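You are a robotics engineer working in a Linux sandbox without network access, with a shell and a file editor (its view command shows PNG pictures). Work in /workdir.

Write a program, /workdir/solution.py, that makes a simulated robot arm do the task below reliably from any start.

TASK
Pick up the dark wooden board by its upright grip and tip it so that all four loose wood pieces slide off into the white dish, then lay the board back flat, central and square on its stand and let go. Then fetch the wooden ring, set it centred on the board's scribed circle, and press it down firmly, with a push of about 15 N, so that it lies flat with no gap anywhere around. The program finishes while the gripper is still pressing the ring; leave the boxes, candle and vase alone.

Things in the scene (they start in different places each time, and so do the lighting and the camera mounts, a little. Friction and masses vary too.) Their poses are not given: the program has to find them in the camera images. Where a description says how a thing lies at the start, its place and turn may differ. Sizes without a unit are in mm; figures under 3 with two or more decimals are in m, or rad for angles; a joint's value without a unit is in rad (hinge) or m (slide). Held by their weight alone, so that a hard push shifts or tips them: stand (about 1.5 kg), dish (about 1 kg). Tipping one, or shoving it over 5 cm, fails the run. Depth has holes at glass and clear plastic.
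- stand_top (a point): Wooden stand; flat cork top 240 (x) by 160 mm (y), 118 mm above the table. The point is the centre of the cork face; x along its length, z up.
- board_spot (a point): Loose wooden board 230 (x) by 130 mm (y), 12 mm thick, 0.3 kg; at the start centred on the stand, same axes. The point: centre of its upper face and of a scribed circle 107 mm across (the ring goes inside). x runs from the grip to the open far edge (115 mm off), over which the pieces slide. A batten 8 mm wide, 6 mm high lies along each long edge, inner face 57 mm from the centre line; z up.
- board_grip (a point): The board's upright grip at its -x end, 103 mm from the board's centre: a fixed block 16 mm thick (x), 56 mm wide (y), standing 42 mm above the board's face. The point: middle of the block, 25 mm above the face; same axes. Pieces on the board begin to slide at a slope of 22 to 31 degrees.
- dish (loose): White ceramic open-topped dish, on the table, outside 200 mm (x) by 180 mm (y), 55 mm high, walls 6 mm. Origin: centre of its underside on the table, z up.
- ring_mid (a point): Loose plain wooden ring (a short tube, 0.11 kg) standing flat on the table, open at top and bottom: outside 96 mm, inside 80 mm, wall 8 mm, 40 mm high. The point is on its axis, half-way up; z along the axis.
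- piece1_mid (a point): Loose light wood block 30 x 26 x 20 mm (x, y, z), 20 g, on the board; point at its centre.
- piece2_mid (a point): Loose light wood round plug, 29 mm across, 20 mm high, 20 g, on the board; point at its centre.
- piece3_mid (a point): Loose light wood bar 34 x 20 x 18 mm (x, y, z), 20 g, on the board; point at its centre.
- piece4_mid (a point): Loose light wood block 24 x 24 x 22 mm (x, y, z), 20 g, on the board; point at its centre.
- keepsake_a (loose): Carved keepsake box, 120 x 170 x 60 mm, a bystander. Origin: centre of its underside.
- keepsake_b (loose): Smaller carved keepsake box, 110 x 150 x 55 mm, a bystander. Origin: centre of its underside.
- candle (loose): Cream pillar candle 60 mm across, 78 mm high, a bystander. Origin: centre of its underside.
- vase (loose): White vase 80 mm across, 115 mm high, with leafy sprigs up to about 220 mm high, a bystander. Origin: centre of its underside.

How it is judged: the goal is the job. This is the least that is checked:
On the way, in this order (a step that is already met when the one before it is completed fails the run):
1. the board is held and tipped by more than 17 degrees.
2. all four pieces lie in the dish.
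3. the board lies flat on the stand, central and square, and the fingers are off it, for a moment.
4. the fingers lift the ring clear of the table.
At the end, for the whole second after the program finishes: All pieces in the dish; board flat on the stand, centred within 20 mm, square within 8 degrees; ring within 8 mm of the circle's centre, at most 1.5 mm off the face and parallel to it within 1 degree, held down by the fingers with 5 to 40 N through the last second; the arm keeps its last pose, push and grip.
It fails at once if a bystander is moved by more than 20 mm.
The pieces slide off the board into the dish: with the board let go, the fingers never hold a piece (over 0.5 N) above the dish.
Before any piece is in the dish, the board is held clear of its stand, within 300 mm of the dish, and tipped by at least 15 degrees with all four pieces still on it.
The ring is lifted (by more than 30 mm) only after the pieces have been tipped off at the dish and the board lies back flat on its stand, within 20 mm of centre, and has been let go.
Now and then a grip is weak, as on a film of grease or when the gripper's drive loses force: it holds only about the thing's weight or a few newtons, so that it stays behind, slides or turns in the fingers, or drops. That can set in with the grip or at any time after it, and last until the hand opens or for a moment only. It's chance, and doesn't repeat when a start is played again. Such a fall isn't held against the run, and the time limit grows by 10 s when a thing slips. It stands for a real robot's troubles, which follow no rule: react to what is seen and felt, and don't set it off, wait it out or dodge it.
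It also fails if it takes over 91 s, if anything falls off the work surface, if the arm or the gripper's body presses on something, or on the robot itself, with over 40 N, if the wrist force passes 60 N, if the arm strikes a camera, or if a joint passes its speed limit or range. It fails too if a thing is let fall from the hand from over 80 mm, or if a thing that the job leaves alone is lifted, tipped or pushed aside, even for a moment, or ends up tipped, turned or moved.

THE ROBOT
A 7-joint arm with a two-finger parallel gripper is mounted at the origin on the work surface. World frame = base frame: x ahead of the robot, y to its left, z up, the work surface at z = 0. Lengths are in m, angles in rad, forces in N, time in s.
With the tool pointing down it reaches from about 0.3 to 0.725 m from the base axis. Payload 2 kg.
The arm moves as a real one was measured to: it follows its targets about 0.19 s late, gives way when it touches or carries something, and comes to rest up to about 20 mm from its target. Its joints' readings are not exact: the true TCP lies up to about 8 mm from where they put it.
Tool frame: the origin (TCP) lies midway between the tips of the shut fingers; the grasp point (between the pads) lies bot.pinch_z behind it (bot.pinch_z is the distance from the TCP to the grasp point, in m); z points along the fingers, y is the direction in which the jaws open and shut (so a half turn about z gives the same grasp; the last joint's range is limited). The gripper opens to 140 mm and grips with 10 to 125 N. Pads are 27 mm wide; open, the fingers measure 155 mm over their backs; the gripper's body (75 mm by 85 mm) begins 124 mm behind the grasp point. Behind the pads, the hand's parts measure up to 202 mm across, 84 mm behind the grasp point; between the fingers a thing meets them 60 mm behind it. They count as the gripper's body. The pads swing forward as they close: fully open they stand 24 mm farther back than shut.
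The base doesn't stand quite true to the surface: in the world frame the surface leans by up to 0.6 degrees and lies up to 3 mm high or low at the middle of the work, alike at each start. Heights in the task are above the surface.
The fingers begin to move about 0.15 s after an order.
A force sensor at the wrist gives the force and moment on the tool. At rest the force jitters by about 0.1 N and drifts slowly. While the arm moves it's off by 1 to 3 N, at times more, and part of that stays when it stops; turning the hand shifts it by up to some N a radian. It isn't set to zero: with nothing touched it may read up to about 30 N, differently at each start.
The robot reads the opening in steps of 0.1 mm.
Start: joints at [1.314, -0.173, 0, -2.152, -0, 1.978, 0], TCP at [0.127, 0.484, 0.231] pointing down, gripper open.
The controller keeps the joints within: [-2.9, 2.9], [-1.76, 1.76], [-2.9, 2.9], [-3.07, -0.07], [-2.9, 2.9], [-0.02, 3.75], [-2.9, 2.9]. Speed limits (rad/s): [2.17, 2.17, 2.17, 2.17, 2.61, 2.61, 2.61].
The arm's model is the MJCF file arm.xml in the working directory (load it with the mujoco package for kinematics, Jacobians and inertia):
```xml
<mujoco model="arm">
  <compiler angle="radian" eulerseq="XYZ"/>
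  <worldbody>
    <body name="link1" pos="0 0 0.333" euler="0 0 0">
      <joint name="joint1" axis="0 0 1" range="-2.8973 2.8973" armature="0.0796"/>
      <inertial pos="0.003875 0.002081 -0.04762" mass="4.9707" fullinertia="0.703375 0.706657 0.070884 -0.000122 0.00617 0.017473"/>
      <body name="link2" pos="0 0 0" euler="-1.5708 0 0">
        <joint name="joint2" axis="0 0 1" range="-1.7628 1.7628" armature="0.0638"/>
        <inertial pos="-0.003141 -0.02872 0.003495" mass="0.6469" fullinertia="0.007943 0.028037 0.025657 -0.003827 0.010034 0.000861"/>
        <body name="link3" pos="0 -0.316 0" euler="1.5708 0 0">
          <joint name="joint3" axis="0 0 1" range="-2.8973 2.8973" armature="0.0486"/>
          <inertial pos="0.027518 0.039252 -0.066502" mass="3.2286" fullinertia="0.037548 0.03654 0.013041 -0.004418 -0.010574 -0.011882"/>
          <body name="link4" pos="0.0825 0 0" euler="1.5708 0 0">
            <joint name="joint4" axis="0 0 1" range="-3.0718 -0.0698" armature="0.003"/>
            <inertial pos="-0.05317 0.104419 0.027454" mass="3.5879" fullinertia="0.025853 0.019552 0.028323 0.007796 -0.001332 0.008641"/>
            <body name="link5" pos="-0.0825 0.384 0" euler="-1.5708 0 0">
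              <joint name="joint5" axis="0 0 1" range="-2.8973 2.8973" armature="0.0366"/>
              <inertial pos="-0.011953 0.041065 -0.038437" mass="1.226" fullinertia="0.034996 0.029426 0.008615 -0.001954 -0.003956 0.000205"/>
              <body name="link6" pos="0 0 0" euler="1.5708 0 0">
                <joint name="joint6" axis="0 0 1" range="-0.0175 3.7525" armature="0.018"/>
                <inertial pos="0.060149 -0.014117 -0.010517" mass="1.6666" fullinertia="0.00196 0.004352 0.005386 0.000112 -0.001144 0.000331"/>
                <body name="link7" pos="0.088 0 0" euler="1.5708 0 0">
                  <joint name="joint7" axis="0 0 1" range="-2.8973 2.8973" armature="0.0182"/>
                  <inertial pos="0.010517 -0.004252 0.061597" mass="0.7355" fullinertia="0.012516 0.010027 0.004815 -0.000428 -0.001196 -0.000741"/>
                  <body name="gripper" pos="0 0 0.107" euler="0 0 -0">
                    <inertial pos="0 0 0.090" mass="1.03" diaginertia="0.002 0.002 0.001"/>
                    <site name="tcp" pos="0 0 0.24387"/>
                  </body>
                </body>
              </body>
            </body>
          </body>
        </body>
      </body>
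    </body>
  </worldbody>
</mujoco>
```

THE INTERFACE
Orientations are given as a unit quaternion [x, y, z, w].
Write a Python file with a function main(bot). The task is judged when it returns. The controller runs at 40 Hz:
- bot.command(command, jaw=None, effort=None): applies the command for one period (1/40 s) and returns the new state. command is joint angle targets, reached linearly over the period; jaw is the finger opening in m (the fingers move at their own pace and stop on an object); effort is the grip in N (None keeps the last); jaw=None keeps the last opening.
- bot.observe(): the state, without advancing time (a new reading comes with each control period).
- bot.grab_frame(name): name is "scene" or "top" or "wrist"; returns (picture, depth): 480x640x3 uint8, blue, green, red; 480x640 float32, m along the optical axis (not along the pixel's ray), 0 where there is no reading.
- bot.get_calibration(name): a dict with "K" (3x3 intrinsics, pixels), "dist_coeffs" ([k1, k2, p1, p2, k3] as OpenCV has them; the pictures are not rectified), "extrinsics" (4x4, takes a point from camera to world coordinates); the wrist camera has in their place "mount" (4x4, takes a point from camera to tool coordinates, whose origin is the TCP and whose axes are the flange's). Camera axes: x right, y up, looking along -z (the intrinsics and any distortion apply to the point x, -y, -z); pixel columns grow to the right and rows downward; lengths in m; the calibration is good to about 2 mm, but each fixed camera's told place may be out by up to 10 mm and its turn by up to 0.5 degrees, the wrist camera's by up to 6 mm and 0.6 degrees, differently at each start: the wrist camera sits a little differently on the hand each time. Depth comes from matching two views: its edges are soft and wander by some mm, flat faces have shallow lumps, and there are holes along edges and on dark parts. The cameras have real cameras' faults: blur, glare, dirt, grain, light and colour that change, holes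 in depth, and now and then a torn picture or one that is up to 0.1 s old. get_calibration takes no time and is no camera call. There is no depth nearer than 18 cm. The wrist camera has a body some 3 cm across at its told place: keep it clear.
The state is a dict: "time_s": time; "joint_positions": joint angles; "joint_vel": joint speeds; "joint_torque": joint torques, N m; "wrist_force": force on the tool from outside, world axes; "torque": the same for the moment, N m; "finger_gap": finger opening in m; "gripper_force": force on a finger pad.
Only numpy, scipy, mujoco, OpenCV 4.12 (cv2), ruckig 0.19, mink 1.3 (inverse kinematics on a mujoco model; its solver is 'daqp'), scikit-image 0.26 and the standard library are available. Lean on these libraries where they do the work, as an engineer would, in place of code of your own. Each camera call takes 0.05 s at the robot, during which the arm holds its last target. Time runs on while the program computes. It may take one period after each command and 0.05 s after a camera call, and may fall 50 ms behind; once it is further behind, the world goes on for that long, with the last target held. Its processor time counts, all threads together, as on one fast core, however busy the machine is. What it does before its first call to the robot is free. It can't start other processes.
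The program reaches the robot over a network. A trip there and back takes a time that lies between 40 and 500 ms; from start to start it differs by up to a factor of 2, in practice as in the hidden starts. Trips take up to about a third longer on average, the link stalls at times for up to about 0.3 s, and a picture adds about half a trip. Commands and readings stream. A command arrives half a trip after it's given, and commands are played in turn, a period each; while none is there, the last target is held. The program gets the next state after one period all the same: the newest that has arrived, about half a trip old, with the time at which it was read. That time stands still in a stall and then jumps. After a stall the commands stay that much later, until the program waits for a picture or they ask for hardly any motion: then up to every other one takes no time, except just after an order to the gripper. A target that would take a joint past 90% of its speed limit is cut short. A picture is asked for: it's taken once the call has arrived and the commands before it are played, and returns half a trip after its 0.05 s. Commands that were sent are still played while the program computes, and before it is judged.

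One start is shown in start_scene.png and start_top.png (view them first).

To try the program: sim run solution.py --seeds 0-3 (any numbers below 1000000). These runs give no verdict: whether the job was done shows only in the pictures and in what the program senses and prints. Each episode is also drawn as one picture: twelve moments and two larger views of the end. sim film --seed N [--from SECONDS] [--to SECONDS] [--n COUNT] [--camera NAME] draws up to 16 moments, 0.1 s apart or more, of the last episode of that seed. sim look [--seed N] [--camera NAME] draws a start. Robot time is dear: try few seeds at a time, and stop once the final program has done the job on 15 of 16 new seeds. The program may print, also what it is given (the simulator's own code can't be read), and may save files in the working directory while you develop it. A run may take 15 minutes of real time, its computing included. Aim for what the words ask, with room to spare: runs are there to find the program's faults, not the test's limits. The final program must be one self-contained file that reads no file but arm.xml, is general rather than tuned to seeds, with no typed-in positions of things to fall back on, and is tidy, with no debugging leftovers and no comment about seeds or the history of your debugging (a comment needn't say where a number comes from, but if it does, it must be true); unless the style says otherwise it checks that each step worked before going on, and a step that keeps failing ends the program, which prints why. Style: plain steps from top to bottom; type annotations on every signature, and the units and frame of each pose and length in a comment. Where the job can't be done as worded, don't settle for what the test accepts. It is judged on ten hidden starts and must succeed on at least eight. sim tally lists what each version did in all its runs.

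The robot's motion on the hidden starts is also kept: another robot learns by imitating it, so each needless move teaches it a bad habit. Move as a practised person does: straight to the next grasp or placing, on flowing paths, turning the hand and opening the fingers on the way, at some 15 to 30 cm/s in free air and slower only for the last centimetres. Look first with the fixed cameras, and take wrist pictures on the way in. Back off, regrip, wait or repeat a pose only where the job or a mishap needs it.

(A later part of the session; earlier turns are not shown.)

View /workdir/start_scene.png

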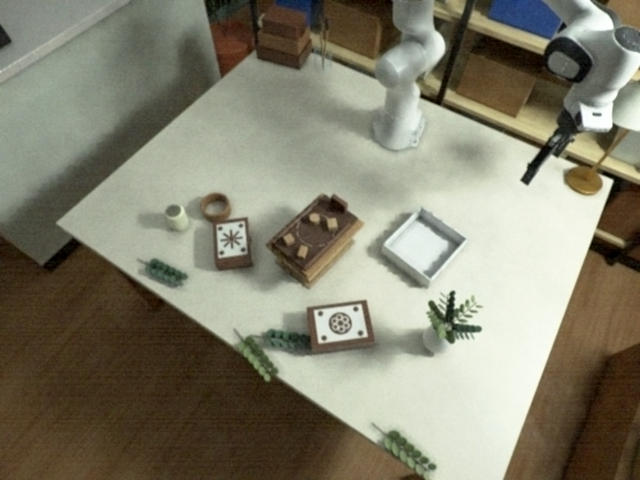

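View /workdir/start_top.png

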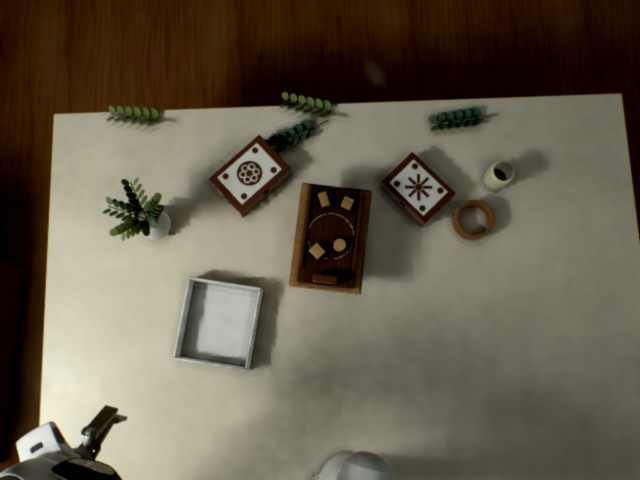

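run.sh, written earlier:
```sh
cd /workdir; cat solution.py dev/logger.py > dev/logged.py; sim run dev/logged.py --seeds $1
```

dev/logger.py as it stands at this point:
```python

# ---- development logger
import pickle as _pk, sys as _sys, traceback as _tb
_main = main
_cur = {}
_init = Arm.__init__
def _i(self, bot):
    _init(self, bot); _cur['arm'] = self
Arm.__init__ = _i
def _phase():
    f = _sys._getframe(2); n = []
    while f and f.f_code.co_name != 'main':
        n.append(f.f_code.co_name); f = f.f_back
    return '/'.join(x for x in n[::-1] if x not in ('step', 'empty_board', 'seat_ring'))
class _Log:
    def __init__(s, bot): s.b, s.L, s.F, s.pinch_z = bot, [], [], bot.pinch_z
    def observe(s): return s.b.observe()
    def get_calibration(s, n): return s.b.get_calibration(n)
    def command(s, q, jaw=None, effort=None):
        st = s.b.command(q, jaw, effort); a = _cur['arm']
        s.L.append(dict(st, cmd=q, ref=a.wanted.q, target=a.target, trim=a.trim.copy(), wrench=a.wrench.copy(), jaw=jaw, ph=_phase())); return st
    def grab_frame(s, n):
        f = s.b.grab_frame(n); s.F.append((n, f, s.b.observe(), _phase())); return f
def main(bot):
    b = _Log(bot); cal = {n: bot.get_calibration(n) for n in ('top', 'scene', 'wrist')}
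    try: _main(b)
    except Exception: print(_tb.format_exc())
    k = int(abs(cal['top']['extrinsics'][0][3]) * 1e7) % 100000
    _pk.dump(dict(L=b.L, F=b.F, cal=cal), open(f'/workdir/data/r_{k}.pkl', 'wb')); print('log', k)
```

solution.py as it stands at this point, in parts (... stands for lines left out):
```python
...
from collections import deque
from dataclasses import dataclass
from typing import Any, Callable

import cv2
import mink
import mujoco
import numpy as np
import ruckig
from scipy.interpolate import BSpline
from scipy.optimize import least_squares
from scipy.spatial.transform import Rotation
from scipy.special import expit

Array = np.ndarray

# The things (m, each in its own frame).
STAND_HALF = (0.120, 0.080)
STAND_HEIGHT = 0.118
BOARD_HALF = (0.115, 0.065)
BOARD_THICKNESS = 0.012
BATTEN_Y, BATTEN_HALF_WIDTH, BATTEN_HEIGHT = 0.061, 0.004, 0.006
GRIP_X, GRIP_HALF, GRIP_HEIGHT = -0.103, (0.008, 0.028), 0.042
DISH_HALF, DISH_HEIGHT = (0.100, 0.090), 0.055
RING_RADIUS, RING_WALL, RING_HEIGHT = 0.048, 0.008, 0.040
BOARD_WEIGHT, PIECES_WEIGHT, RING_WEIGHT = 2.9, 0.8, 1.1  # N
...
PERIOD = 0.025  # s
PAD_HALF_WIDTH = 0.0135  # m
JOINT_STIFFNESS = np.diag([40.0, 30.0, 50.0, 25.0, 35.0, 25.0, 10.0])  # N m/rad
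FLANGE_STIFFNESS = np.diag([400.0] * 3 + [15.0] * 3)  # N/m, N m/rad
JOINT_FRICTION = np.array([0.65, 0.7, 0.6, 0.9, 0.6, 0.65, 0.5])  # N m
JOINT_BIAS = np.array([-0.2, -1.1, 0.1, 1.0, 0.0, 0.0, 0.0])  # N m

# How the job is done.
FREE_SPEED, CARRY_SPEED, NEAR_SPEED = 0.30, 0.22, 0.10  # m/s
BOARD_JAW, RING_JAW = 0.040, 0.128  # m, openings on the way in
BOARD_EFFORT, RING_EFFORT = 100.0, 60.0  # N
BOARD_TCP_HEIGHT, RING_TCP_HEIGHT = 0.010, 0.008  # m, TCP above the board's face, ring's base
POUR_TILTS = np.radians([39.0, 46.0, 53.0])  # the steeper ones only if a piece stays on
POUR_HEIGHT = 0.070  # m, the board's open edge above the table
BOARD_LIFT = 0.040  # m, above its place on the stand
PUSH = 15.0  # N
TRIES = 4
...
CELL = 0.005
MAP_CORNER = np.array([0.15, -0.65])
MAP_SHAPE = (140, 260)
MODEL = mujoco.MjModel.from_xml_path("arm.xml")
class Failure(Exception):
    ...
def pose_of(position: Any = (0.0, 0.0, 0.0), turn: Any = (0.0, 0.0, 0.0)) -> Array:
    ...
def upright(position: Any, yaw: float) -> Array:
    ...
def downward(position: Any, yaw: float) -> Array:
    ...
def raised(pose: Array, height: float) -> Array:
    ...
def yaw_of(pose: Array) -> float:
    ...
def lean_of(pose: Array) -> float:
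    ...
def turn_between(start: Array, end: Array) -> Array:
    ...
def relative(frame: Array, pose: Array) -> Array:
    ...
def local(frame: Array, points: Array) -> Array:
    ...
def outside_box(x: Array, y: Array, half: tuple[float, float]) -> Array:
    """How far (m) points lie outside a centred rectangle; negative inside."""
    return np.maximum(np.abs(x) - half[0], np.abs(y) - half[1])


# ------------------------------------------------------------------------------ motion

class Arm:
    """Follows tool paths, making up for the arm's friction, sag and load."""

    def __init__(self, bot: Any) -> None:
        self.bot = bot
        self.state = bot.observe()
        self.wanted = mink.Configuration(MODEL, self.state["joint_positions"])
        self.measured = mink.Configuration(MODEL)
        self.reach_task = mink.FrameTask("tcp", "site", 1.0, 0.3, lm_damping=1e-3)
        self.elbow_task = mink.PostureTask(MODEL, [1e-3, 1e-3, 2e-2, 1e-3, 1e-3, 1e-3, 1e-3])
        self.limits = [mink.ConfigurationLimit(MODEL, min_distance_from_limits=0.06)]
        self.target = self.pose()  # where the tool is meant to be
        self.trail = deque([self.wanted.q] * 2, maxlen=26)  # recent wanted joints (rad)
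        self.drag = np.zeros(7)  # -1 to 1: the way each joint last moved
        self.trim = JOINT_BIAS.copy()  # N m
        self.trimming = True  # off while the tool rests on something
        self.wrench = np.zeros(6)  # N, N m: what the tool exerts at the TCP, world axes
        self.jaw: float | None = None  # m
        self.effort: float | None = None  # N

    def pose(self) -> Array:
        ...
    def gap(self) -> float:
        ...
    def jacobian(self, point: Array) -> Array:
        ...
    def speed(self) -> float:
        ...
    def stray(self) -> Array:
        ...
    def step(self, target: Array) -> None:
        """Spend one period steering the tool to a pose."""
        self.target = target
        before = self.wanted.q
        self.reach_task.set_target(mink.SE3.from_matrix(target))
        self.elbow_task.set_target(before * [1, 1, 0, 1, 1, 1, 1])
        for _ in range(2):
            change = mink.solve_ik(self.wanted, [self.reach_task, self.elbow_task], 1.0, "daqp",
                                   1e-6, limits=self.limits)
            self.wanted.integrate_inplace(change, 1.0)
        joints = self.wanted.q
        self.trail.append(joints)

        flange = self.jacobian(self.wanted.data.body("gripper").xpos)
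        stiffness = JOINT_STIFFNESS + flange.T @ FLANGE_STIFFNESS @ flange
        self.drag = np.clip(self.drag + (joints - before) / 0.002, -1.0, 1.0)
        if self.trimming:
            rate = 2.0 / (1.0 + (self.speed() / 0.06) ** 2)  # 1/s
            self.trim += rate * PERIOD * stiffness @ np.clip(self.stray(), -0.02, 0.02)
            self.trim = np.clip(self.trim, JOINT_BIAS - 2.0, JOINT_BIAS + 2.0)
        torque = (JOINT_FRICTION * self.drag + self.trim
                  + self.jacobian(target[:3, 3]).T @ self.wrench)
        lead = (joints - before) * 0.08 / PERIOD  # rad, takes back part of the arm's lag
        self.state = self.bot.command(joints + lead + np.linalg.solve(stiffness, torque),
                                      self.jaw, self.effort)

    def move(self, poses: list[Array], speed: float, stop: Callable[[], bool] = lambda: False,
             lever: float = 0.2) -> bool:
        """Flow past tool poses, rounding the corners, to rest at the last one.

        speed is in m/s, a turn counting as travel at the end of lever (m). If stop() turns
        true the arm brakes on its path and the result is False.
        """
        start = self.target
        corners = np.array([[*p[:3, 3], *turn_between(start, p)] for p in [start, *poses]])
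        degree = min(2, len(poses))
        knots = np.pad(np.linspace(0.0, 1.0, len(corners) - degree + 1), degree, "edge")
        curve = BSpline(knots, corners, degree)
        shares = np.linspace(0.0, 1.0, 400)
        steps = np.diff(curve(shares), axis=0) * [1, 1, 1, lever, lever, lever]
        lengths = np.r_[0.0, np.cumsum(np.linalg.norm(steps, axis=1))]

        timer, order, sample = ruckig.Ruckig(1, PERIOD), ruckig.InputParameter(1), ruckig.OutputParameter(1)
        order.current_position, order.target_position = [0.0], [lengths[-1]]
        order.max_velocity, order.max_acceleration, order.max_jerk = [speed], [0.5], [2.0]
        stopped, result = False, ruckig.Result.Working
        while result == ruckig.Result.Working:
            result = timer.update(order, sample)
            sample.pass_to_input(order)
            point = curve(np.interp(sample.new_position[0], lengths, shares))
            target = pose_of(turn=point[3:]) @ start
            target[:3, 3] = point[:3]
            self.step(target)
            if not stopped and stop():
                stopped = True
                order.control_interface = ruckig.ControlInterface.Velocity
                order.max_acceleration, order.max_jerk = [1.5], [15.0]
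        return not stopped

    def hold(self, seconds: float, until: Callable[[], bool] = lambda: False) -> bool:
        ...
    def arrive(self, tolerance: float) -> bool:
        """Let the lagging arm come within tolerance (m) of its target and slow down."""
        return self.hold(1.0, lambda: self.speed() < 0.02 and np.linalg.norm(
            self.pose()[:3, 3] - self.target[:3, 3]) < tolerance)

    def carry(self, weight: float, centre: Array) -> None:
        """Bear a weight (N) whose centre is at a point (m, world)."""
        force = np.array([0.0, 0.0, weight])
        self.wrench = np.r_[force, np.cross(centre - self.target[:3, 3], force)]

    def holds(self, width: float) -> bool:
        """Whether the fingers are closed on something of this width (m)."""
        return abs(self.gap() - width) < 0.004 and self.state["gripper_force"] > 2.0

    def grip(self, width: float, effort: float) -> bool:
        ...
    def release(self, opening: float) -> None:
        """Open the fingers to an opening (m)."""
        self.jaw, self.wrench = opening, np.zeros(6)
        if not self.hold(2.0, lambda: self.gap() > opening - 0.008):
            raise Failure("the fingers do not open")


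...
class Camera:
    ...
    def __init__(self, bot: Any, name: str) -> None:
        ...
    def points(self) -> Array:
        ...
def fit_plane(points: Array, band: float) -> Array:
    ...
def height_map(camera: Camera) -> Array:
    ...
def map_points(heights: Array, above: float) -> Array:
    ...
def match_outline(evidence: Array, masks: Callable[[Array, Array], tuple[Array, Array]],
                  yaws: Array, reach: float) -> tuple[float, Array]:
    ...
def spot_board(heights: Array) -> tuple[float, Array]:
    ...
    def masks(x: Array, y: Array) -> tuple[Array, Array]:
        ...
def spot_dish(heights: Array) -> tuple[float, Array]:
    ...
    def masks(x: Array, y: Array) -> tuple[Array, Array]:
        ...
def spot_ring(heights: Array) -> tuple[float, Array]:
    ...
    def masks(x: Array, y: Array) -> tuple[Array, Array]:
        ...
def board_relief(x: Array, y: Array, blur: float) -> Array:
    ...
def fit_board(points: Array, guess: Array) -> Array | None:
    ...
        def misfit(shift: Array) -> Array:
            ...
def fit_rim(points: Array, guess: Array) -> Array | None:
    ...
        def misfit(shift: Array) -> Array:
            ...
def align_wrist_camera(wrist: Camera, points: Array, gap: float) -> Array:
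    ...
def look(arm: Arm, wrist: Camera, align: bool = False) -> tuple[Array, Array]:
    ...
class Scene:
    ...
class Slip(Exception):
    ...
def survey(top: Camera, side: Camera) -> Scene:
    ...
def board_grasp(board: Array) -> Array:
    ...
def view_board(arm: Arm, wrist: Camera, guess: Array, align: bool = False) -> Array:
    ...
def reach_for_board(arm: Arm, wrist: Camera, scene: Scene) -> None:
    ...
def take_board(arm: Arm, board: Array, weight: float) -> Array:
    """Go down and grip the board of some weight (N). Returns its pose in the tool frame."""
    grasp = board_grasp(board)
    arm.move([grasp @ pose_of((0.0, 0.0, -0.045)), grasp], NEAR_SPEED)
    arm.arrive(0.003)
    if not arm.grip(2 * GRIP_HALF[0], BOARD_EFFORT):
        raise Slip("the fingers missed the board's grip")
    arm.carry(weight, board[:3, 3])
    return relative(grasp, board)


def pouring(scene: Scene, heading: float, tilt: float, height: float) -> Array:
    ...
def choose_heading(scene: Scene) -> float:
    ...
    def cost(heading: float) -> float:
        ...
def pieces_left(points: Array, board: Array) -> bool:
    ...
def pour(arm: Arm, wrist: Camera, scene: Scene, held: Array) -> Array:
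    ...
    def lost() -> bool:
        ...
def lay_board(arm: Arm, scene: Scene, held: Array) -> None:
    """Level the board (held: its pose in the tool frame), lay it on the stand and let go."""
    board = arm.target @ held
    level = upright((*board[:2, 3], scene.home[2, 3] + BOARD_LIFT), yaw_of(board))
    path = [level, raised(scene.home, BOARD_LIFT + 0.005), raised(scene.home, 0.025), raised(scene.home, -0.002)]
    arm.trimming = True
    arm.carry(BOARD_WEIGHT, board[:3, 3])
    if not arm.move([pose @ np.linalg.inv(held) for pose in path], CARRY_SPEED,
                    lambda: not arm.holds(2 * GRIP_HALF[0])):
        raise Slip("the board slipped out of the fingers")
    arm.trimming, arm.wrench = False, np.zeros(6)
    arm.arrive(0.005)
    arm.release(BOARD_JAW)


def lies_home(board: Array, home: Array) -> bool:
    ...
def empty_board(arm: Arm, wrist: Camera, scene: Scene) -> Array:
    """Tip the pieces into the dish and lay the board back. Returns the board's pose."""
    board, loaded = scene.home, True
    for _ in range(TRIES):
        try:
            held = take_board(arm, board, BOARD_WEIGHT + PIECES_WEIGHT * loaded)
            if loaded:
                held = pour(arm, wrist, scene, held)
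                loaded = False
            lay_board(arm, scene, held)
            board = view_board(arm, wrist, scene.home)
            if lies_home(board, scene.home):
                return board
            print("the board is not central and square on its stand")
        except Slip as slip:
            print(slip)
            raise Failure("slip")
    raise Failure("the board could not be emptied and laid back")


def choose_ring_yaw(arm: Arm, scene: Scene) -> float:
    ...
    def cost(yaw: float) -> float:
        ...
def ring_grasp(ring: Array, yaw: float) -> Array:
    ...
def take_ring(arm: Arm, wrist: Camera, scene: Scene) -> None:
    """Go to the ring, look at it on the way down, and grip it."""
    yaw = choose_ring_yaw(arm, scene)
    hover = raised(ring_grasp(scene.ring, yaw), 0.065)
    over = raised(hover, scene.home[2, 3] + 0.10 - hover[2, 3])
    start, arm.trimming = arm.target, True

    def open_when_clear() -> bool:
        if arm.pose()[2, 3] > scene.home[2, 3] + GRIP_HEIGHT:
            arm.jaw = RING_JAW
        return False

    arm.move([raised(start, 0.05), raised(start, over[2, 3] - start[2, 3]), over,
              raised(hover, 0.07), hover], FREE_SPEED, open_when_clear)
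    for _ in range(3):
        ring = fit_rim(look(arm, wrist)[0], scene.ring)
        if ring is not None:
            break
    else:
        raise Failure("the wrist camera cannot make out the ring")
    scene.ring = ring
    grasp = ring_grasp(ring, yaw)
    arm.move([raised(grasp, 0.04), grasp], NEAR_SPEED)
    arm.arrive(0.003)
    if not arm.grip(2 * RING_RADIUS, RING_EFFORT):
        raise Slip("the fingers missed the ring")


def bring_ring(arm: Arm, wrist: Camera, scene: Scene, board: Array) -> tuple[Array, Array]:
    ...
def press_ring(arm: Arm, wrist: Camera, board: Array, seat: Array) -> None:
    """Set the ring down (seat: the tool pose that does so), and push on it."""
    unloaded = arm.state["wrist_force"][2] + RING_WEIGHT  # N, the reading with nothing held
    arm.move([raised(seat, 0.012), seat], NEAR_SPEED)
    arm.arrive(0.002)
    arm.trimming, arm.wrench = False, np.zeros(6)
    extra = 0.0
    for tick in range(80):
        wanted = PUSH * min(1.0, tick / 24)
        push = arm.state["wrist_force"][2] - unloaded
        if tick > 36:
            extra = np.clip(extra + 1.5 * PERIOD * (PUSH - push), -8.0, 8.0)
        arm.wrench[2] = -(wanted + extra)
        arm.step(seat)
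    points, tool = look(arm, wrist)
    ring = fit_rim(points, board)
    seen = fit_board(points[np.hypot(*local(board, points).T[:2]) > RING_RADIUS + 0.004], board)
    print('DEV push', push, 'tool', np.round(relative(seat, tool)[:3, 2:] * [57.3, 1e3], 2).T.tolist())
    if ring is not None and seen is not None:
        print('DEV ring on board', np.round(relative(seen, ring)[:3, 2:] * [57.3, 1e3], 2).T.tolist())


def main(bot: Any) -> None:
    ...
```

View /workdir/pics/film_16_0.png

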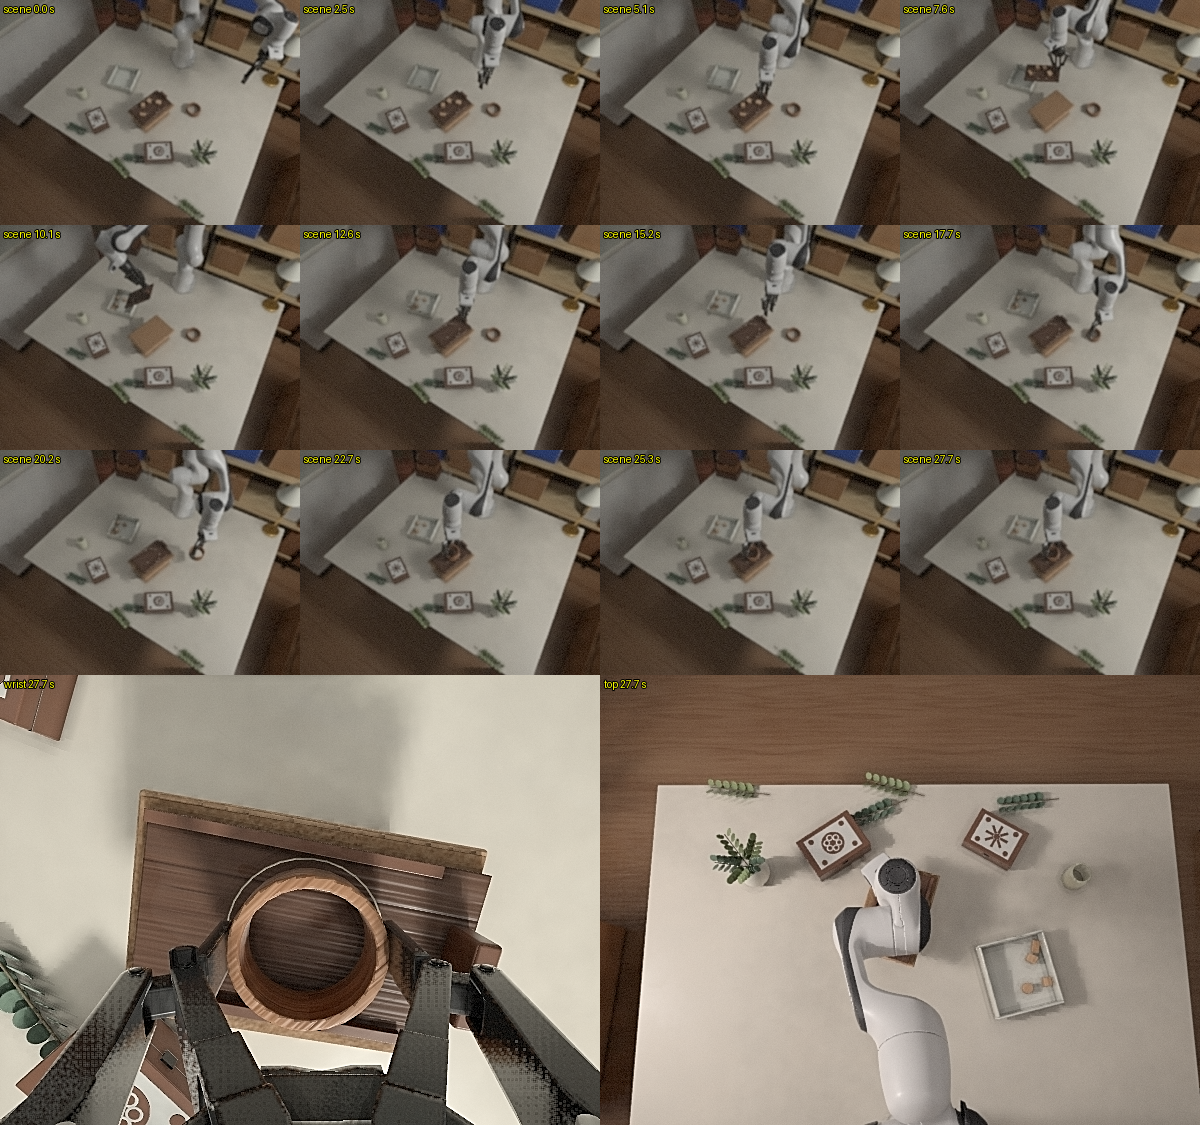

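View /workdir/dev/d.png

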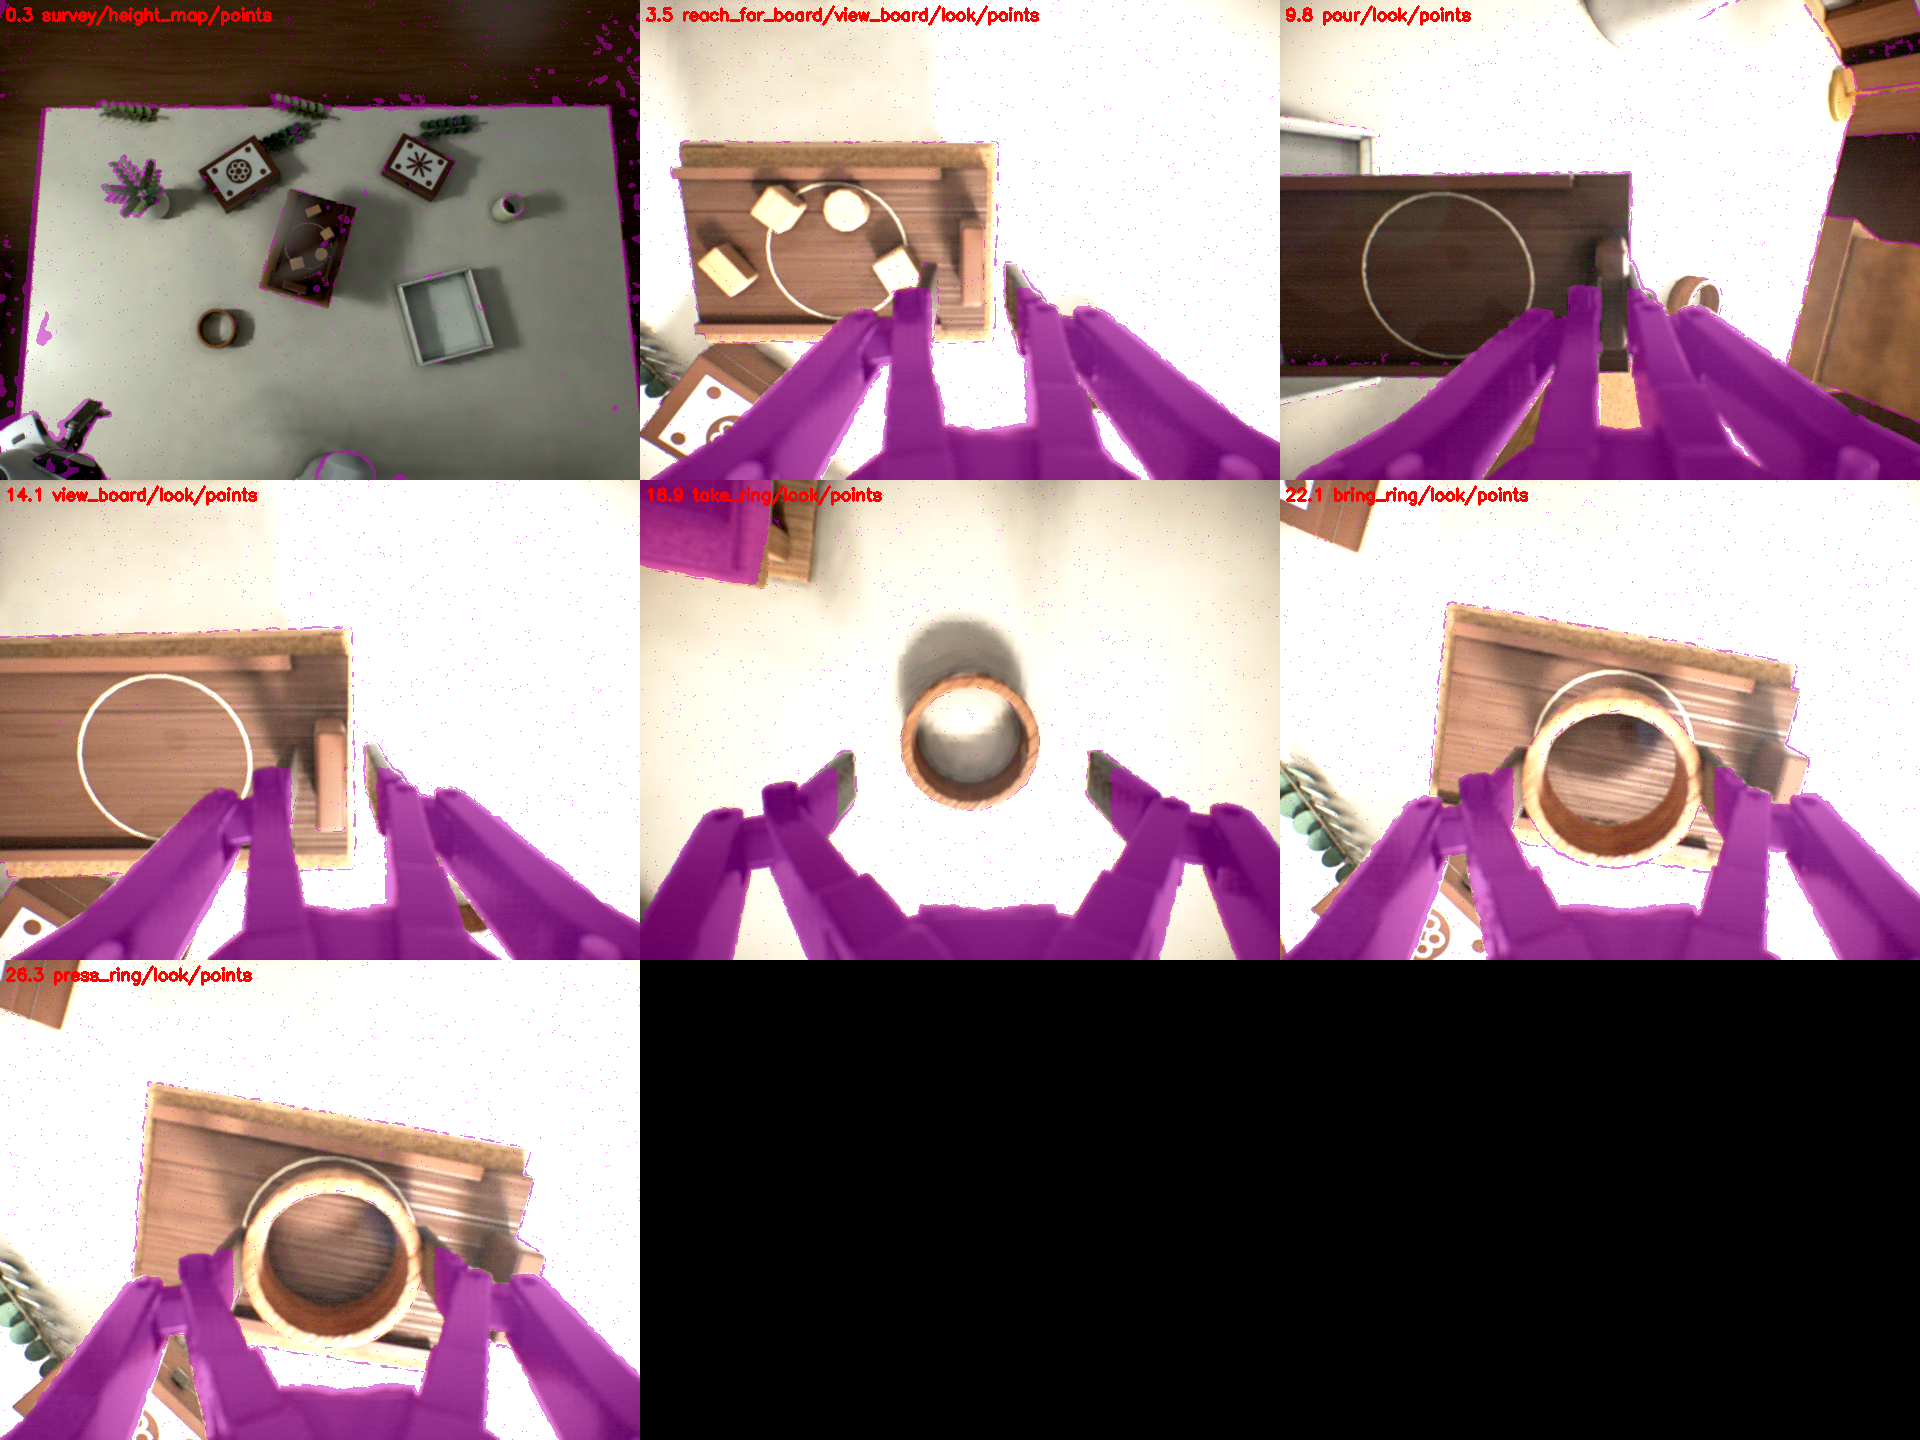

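```bash
cd /workdir; python - <<'E'
s=open('solution.py').read()
def R(a,b):
    global s
    assert s.count(a)==1,(a,s.count(a));s=s.replace(a,b)
R("from scipy.optimize","from scipy.ndimage import gaussian_filter1d, minimum_filter1d\nfrom scipy.optimize")
R("        self.wrench = np.zeros(6)  # N, N m: what the tool exerts at the TCP, world axes\n",
"""        self.surge = np.zeros(7)  # rad/s^2, the wanted joints' smoothed acceleration
        self.lift = 0.0  # N, the upward force to exert: a load's weight, or minus a push
        self.lift_point = np.zeros(3)  # m, tool frame: where that force acts
""")
R("""        torque = (JOINT_FRICTION * self.drag + self.trim
                  + self.jacobian(target[:3, 3]).T @ self.wrench)
        lead = (joints - before) * 0.08 / PERIOD""","""        self.surge += 0.4 * ((joints - 2 * before + self.trail[-3]) / PERIOD ** 2 - self.surge)
        torque = (JOINT_FRICTION * self.drag + self.trim
                  + 0.8 * self.wanted.get_inertia_matrix() @ self.surge
                  + self.jacobian(target[:3, :3] @ self.lift_point + target[:3, 3])[2] * self.lift)
        lead = (joints - before) * 0.09 / PERIOD""")
a=s.index("    def move(");b=s.index("        stopped, result")
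s=s[:a]+'''    def move(self, poses: list[Array], speed: float, stop: Callable[[], bool] = lambda: False,
             land: bool = False, lever: float = 0.2) -> bool:
        """Flow past tool poses, rounding the corners, to rest at the last one.

        speed is in m/s, a turn counting as travel at the end of lever (m); land slows the last
        centimetres. If stop() turns true the arm brakes on its path and the result is False.
        """
        start = self.target
        corners = np.array([[*p[:3, 3], *turn_between(start, p)] for p in [start, *poses]])
        degree = min(2, len(poses))
        knots = np.pad(np.linspace(0.0, 1.0, len(corners) - degree + 1), degree, "edge")
        curve = BSpline(knots, corners, degree)
        shares, lengths = pace(curve, speed, land, lever)

        timer, order, sample = ruckig.Ruckig(1, PERIOD), ruckig.InputParameter(1), ruckig.OutputParameter(1)
        order.current_position, order.target_position = [0.0], [lengths[-1]]
        order.max_velocity, order.max_acceleration, order.max_jerk = [speed], [0.7], [4.0]
'''+s[b:]
R("class Arm:",'''def pace(curve: BSpline, speed: float, land: bool, lever: float) -> tuple[Array, Array]:
    """Spline parameters and the path length (m) up to each, stretched where it must go slower.

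    Running along the stretched length at speed (m/s) eases the bends and, with land, the end.
    """
    weights = np.array([1, 1, 1, lever, lever, lever])
    shares = np.linspace(0.0, 1.0, 400)
    lengths = np.r_[0.0, np.cumsum(np.linalg.norm(np.diff(curve(shares), axis=0) * weights, axis=1))]
    even, step = np.linspace(0.0, lengths[-1] + 1e-6, 300, retstep=True)
    shares = np.interp(even, lengths, shares)
    bend = np.linalg.norm(np.diff(curve(shares)[:, :3], 2, axis=0), axis=1) / step ** 2  # 1/m
    limit = np.minimum(speed, np.sqrt(BEND_ACCELERATION / (np.pad(bend, 1) + 1e-6)))
    window = min(0.012 / step, 50.0)
    limit = gaussian_filter1d(minimum_filter1d(limit, int(2 * window) + 1), window)
    if land:
        limit = np.minimum(limit, 0.04 + 3.0 * (even[-1] - even))
    return shares, np.r_[0.0, np.cumsum(step * speed / limit[1:])]


class Arm:''')
R("BOARD_JAW, RING_JAW","BEND_ACCELERATION = 1.0  # m/s^2\nBOARD_JAW, RING_JAW")
R("0.30, 0.22, 0.10","0.30, 0.24, 0.14")
R("""        force = np.array([0.0, 0.0, weight])
        self.wrench = np.r_[force, np.cross(centre - self.target[:3, 3], force)]
""","""        self.lift, self.lift_point = weight, local(self.target, centre)
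""")
R("abs(self.gap() - width) < 0.004 and","-0.007 < self.gap() - width < 0.004 and")
R("self.jaw, self.wrench = opening, np.zeros(6)","self.jaw, self.lift = opening, 0.0")
R("grasp], NEAR_SPEED)\n    arm.arrive(0.003)\n    if not arm.grip(2 * GRIP","grasp], NEAR_SPEED, land=True)\n    arm.arrive(0.004)\n    if not arm.grip(2 * GRIP")
R("grasp], NEAR_SPEED)\n    arm.arrive(0.003)\n    if not arm.grip(2 * RING","grasp], NEAR_SPEED, land=True)\n    arm.arrive(0.005)\n    if not arm.grip(2 * RING")
R("return self.hold(1.0, lambda: self.speed() < 0.02 and","return self.hold(0.8, lambda: self.speed() < 0.05 and")
R("""lambda: not arm.holds(2 * GRIP_HALF[0])):
        raise Slip("the board slipped out of the fingers")
    arm.trimming, arm.wrench = False, np.zeros(6)
    arm.arrive(0.005)
""","""lambda: not arm.holds(2 * GRIP_HALF[0]), land=True):
        raise Slip("the board slipped out of the fingers")
    arm.trimming, arm.lift = False, 0.0
    arm.hold(0.6, lambda: arm.pose()[2, 3] < arm.target[2, 3] + 0.006)
""")
R("""seat], NEAR_SPEED)
    arm.arrive(0.002)
    arm.trimming, arm.wrench = False, np.zeros(6)
""","""seat], NEAR_SPEED, land=True)
    arm.arrive(0.005)
    arm.trimming, arm.lift_point = False, local(seat, board[:3, 3])
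""")
R("arm.wrench[2] = -(wanted + extra)","arm.lift = -(wanted + extra)")
R("range(80)","range(64)")
R("""            print(slip)
""","""            print(slip)
            arm.hold(0.5); look(arm, wrist); arm.bot.grab_frame('scene')
""")
open('solution.py','w').write(s)
E
sed -i 's/wrench=a.wrench.copy()/lift=a.lift/' dev/logger.py; bash dev/run.sh 1-4
```

```text
seed 1: ran (24.86 s, 0.28 s of it while the program computed)
  peaks (forces smoothed over 0.04 s; joint_speed as a share of its limit): {'wrist_N': 15.14, 'joint_speed': 0.55}
  printed:
    DEV ring in hand [[0.02, 0.1, 57.3], [-0.0, 1.25, -4.74]] board [[-0.11, 0.09, 57.3], [-0.3, -3.83, 0.37]]
    DEV push 14.472064884566723 tool [[0.0, -0.26, 57.3], [-0.49, -2.95, 1.01]]
    DEV ring on board [[0.08, 0.14, 57.3], [-2.84, -0.28, -0.33]]
    log 17098
seed 2: ran (24.71 s, 0.26 s of it while the program computed)
  peaks (forces smoothed over 0.04 s; joint_speed as a share of its limit): {'wrist_N': 15.1, 'joint_speed': 0.48}
  printed:
    DEV ring in hand [[0.05, -0.1, 57.3], [0.59, 1.89, -2.93]] board [[-0.07, 0.05, 57.3], [-0.37, -3.12, 0.59]]
    DEV push 14.592171491800354 tool [[-0.11, -0.2, 57.3], [-0.56, 0.97, 0.96]]
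    DEV ring on board [[0.03, 0.26, 57.3], [2.48, -1.13, -0.3]]
    log 66687
seed 3: ran (26.52 s, 0.33 s of it while the program computed)
  peaks (forces smoothed over 0.04 s; joint_speed as a share of its limit): {'wrist_N': 15.15, 'joint_speed': 0.54}
  printed:
    DEV ring in hand [[0.05, -0.17, 57.3], [0.11, 0.44, -3.46]] board [[-0.08, -0.09, 57.3], [-0.22, -3.53, 0.34]]
    DEV push 15.512085330410658 tool [[-0.0, -0.08, 57.3], [-0.36, 0.22, 1.01]]
    DEV ring on board [[-0.07, 0.25, 57.3], [1.16, -1.02, -0.33]]
    log 92330
seed 4: ran (23.78 s, 0.31 s of it while the program computed)
  peaks (forces smoothed over 0.04 s; joint_speed as a share of its limit): {'wrist_N': 15.33, 'joint_speed': 0.45}
  printed:
    DEV ring in hand [[-0.0, -0.04, 57.3], [-0.56, 1.82, -4.58]] board [[0.07, 0.05, 57.3], [1.6, -4.64, -0.44]]
    DEV push 14.654912094280455 tool [[-0.17, -0.24, 57.3], [-1.21, -0.87, 0.95]]
    DEV ring on board [[-0.05, 0.18, 57.3], [0.26, -1.61, -0.24]]
    log 35899
seed 1 drawn, picture: /workdir/pics/film_20_1.png
seed 2 drawn, picture: /workdir/pics/film_20_2.png
seed 3 drawn, picture: /workdir/pics/film_20_3.png
seed 4 drawn, picture: /workdir/pics/film_20_4.png
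4 run
```

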